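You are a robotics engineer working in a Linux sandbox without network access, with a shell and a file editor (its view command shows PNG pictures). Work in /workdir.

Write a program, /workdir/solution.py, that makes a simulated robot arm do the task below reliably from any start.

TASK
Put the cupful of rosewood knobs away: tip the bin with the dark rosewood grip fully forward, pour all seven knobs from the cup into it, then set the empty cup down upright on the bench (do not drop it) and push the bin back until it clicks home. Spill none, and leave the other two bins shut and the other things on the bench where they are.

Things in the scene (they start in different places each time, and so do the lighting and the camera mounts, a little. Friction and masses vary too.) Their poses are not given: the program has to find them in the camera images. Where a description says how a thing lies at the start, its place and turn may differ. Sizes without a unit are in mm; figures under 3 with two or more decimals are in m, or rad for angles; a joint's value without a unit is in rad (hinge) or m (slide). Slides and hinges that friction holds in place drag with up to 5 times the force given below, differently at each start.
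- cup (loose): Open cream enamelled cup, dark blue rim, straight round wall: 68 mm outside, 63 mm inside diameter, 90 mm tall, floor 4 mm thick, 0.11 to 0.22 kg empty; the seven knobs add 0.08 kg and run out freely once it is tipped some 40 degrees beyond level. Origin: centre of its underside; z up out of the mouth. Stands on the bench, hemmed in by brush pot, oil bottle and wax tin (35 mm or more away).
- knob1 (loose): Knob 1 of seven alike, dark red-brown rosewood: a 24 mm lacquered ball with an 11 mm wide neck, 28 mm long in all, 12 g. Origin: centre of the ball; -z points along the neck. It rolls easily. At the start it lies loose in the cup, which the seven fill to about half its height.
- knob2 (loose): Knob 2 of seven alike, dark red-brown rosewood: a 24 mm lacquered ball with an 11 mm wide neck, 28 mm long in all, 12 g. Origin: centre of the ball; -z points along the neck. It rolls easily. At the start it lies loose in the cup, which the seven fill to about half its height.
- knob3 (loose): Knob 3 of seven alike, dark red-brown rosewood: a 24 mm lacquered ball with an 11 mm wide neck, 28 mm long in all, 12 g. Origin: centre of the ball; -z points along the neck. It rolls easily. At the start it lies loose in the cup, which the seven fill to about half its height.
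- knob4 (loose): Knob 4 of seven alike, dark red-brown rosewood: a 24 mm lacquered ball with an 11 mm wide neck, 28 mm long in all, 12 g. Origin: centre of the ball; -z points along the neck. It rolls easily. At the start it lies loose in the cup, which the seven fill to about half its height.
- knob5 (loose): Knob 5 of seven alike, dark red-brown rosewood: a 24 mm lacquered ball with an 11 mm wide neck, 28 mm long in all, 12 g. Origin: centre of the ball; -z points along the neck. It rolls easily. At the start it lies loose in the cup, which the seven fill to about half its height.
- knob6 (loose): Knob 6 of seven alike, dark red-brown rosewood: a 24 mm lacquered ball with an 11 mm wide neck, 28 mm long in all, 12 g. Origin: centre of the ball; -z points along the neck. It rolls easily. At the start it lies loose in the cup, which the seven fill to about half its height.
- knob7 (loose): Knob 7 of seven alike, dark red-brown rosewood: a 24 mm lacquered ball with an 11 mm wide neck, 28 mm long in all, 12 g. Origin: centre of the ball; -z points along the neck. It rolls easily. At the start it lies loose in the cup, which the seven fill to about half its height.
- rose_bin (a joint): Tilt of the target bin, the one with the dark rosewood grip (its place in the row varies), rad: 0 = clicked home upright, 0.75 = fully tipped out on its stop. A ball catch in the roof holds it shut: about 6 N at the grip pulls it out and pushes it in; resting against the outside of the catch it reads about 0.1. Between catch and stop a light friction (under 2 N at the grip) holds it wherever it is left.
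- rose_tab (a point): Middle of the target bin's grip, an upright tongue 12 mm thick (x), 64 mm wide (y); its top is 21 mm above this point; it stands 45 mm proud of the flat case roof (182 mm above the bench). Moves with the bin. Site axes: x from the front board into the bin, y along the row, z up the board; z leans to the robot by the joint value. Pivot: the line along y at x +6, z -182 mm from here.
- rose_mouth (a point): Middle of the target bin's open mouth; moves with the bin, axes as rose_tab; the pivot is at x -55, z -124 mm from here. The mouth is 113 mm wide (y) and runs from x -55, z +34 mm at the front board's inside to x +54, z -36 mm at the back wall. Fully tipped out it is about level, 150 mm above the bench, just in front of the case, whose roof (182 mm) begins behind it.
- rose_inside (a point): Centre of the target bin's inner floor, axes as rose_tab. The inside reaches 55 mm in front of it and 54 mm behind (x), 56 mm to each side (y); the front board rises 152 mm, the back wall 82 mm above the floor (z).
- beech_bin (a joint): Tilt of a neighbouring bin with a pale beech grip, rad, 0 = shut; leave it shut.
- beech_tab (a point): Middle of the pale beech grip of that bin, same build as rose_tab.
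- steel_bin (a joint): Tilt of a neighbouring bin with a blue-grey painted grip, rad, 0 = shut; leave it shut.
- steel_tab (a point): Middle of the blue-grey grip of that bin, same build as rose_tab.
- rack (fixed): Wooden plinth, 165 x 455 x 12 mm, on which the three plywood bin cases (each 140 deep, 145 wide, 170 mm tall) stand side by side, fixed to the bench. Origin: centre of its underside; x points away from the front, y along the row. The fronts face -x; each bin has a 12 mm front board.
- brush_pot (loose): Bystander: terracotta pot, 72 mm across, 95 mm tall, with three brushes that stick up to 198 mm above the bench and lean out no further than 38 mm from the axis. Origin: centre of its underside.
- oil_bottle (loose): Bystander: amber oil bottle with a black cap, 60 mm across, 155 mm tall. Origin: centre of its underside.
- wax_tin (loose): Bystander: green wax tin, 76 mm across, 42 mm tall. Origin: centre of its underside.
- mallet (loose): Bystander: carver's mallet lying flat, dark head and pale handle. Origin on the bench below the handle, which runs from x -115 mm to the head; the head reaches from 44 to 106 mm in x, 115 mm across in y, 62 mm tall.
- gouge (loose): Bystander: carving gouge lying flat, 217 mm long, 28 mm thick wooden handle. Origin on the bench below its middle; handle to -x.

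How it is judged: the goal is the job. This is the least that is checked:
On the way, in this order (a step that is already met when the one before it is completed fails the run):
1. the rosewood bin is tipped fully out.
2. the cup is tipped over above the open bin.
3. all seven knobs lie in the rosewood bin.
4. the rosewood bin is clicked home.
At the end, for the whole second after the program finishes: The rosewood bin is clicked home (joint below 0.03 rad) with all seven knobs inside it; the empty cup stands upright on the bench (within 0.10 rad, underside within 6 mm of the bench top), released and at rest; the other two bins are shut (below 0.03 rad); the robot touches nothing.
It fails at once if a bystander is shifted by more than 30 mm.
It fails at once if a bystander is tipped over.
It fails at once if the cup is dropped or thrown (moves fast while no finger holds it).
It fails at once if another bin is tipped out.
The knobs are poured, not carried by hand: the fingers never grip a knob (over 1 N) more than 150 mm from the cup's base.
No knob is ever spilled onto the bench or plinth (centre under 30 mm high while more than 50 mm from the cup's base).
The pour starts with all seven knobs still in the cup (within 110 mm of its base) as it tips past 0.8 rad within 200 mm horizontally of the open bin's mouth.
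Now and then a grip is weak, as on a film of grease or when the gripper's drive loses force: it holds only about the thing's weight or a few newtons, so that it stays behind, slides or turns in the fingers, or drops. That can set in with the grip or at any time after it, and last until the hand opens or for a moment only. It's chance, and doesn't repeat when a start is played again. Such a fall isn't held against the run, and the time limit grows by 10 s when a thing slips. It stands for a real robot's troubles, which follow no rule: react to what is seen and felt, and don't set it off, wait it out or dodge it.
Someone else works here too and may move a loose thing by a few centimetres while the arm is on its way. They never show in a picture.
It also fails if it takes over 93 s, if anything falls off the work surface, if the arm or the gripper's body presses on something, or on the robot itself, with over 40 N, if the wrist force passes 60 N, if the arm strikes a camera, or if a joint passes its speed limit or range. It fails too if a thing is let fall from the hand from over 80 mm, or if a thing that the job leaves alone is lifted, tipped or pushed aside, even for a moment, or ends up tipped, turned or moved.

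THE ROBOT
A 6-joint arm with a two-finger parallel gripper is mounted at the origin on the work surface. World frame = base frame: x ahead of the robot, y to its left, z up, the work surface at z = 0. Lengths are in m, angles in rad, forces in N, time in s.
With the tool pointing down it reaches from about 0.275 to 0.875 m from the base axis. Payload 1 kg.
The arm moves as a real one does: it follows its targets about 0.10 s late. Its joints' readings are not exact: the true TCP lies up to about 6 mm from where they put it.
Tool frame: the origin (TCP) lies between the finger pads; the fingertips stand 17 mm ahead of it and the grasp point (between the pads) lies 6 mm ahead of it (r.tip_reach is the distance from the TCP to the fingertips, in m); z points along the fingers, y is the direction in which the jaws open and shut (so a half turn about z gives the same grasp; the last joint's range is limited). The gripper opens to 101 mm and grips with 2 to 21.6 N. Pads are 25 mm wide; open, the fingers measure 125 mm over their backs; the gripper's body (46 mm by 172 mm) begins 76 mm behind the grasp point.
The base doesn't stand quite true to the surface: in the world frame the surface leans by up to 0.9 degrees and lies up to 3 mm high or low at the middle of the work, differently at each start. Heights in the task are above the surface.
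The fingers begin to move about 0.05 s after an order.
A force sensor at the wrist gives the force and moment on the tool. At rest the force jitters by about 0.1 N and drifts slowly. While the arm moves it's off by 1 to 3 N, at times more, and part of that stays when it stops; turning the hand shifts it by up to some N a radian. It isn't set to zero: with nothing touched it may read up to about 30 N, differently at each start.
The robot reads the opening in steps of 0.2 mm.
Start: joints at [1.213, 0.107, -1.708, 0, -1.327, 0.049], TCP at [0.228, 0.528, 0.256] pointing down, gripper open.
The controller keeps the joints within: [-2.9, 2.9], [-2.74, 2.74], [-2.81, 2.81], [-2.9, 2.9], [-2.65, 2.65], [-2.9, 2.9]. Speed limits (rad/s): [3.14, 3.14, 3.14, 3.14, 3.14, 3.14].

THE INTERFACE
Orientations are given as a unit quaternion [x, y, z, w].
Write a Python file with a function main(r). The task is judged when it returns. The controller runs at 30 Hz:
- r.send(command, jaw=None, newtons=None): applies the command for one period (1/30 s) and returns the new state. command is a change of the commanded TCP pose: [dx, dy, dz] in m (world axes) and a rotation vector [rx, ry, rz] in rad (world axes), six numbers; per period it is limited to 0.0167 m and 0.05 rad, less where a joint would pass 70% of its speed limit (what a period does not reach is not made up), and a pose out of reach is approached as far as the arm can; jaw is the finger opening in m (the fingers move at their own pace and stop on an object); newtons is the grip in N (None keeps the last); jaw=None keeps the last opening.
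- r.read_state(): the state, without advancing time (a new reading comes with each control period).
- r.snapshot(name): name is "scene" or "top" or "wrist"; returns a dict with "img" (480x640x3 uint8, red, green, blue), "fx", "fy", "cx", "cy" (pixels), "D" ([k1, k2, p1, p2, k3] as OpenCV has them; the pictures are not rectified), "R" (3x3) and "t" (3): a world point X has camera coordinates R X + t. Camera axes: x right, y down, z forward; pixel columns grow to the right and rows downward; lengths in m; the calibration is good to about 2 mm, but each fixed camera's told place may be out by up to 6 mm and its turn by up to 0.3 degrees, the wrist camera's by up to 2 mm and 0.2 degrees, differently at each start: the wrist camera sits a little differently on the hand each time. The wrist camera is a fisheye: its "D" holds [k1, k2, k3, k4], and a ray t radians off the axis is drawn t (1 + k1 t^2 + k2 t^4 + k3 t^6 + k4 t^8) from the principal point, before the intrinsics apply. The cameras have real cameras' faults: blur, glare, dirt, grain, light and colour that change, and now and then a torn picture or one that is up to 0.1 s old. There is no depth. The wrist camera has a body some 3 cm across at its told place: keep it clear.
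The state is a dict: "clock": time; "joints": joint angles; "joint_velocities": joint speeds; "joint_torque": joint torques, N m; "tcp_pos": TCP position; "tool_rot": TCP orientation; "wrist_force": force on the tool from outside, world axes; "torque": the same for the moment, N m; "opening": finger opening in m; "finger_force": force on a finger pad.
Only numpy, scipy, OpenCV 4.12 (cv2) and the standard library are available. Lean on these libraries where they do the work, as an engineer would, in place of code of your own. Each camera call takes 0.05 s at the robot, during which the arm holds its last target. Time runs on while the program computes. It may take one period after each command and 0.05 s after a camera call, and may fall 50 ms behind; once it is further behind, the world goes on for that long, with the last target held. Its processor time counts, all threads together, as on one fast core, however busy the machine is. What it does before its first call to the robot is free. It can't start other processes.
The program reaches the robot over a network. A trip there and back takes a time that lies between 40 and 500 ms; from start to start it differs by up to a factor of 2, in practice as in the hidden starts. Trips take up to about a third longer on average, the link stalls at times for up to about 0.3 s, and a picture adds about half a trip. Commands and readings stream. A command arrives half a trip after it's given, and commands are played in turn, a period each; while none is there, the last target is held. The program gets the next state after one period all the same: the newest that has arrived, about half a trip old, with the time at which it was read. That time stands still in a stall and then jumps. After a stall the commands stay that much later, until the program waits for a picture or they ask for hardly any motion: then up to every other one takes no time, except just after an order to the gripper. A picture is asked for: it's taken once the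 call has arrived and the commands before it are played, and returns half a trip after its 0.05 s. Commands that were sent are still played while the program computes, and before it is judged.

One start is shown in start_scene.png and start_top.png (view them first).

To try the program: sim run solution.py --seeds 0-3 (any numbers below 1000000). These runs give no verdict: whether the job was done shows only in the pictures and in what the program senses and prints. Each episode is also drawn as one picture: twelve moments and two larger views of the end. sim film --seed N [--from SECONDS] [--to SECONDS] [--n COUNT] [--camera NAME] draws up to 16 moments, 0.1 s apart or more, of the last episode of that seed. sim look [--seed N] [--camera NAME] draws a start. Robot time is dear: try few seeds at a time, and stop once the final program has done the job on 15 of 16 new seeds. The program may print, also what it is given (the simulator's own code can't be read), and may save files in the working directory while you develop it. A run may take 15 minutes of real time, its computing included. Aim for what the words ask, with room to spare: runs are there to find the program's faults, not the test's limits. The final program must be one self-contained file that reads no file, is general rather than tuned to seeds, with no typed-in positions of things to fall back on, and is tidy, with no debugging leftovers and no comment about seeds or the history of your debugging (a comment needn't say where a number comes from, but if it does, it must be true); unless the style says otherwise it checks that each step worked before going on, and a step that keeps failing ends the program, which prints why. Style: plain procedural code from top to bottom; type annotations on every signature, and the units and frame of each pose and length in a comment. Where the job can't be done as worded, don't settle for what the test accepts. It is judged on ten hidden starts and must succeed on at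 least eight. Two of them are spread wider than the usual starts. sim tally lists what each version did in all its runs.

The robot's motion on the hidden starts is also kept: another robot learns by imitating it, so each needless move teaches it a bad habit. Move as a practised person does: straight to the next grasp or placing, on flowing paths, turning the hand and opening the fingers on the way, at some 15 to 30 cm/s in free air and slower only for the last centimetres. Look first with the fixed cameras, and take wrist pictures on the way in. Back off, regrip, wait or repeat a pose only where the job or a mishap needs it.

View /workdir/start_scene.png

View /workdir/start_top.png

```bash
cd /workdir; ls -la; sim --help; sim run --help; sim look --help; sim film --help; nproc; python3 -V; python3 -c "import matplotlib; print('mpl')"
```

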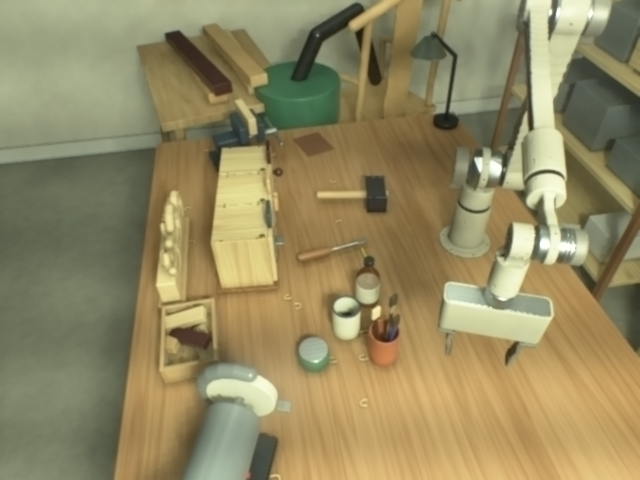

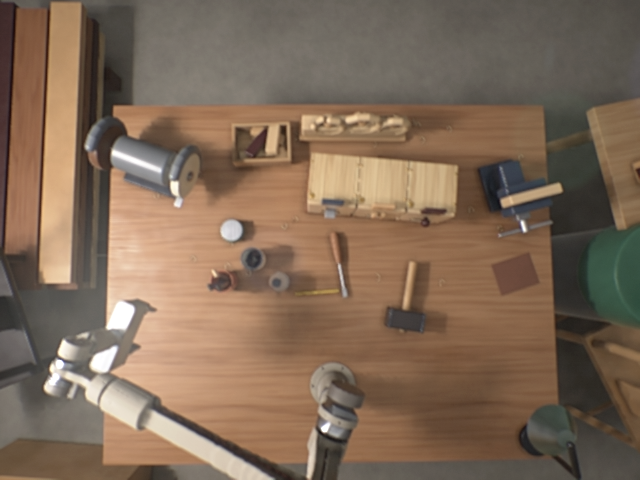

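```text
total 680
drwxr-xr-x  3 agent agent   4096 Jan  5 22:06 .
drwxr-xr-x 23 root  root    4096 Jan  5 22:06 ..
drwxr-xr-x  2 agent agent   4096 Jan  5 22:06 pics
-rw-r--r--  1 agent agent 344532 Jan  1  1970 start_scene.png
-rw-r--r--  1 agent agent 332915 Jan  1  1970 start_top.png
usage: sim [-h] {run,look,film,tally} ...

positional arguments:
  {run,look,film,tally}

options:
  -h, --help            show this help message and exit
usage: sim run [-h] [--seeds SEEDS] [--film] program

positional arguments:
  program

options:
  -h, --help     show this help message and exit
  --seeds SEEDS
  --film
usage: sim look [-h] [--seed SEED] [--camera CAMERA]

options:
  -h, --help       show this help message and exit
  --seed SEED
  --camera CAMERA
usage: sim film [-h] [--seed SEED] [--from START] [--to STOP] [--n N]
                [--camera CAMERA]

options:
  -h, --help       show this help message and exit
  --seed SEED
  --from START
  --to STOP
  --n N
  --camera CAMERA
4
Python 3.13.15
Traceback (most recent call last):
  File "<string>", line 1, in <module>
    import matplotlib; print('mpl')
    ^^^^^^^^^^^^^^^^^
ModuleNotFoundError: No module named 'matplotlib'
```

```bash
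cd /workdir; mkdir -p d; cat > probe.py <<'E'
import numpy as np, pickle, time, os
def main(r):
    print([a for a in dir(r) if not a.startswith('_')], r.tip_reach)
    s=r.read_state(); print(s)
    out={'s':s}
    for n in ('top','scene','wrist'):
        out[n]=r.snapshot(n); print(n, r.read_state()['clock'], {k:v for k,v in out[n].items() if k!='img'})
    log=[]
    for cmd,n in (([0,0,.005,0,0,0.02],25),([.004,-.004,0,0.02,0,0],25),([0,-.006,0,0,-0.025,0],30),([0.002,-.004,0.002,-0.02,0,-0.03],30),([0]*6,20)):
        for i in range(n): log.append((cmd,r.send(cmd)))
    out['log']=log
    out['wrist2']=r.snapshot('wrist'); out['s2']=r.read_state(); out['scene2']=r.snapshot('scene');out['top2']=r.snapshot('top')
    pickle.dump(out,open('d/probe.pkl','wb'))
E
time sim run probe.py --seeds 0; ls pics d
```

```text
seed 0: ran (6.39 s)
  peaks (forces smoothed over 0.04 s; joint_speed as a share of its limit): {'wrist_N': 3.31, 'joint_speed': 0.49}
  printed:
    ['IKError', 'read_state', 'send', 'snapshot', 'tip_reach'] 0.017
    {'clock': 0.0, 'joints': array([ 1.21294927,  0.11645154, -1.7218936 ,  0.00267184, -1.32650582,
            0.04899155]), 'joint_velocities': array([ 0.00065003,  0.01326383, -0.02014688,  0.00376666, -0.00774434,
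           -0.00065996]), 'joint_torque': array([-2.74992567e-02, -1.65526589e+01,  1.35191224e+01, -6.17106732e-01,
           -1.23366328e-01,  3.13310514e-03]), 'tcp_pos': array([0.22473791, 0.52267342, 0.24236768]), 'tool_rot': array([ 0.8355052 ,  0.54935795, -0.01015224,  0.00581665]), 'wrist_force': array([  4.76685841,   9.19325704, -15.40070521]), 'torque': array([ 0.23798169, -0.28504026, -0.09539485]), 'finger_force': 0.0, 'opening': 0.100716}
    top 0.1 {'fx': 388.57, 'fy': 388.52, 'cx': 314.81, 'cy': 244.15, 'D': array([-0.04981,  0.05189, -0.00034,  0.00079, -0.01515]), 'R': array([[-0.00735271, -0.99995345, -0.00624824],
           [-0.99694426,  0.00781624, -0.0777242 ],
           [ 0.07776942,  0.00565766, -0.99695532]]), 't': array([0.0668201 , 0.46040636, 1.25968422])}
    scene 0.2167 {'fx': 497.19999999999993, 'fy': 497.19999999999993, 'cx': 325.23333333333335, 'cy': 244.03333333333333, 'D': array([0.02, 0.  , 0.  , 0.  , 0.  ]), 'R': array([[-0.98777979,  0.15559114,  0.00908231],
           [ 0.10416132,  0.70237729, -0.70414243],
           [-0.11593753, -0.69459164, -0.71000066]]), 't': array([ 0.41485242, -0.00856605,  1.49298742])}
    wrist 0.35 {'fx': 298.56, 'fy': 298.7, 'cx': 316.316, 'cy': 240.844, 'D': array([-0.0221 , -0.00037, -0.00071, -0.00026]), 'R': array([[ 0.91817921, -0.39616076, -0.00189425],
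           [-0.37963084, -0.88121475,  0.28167531],
           [-0.11325795, -0.2579093 , -0.95950791]]), 't': array([0.01552045, 0.51070367, 0.53718276])}
seed 0 drawn, picture: /workdir/pics/film_1_0.png
1 run
d:
probe.pkl

pics:
film_1_0.png

real	0m10.810s
user	0m0.013s
sys	0m0.013s
```

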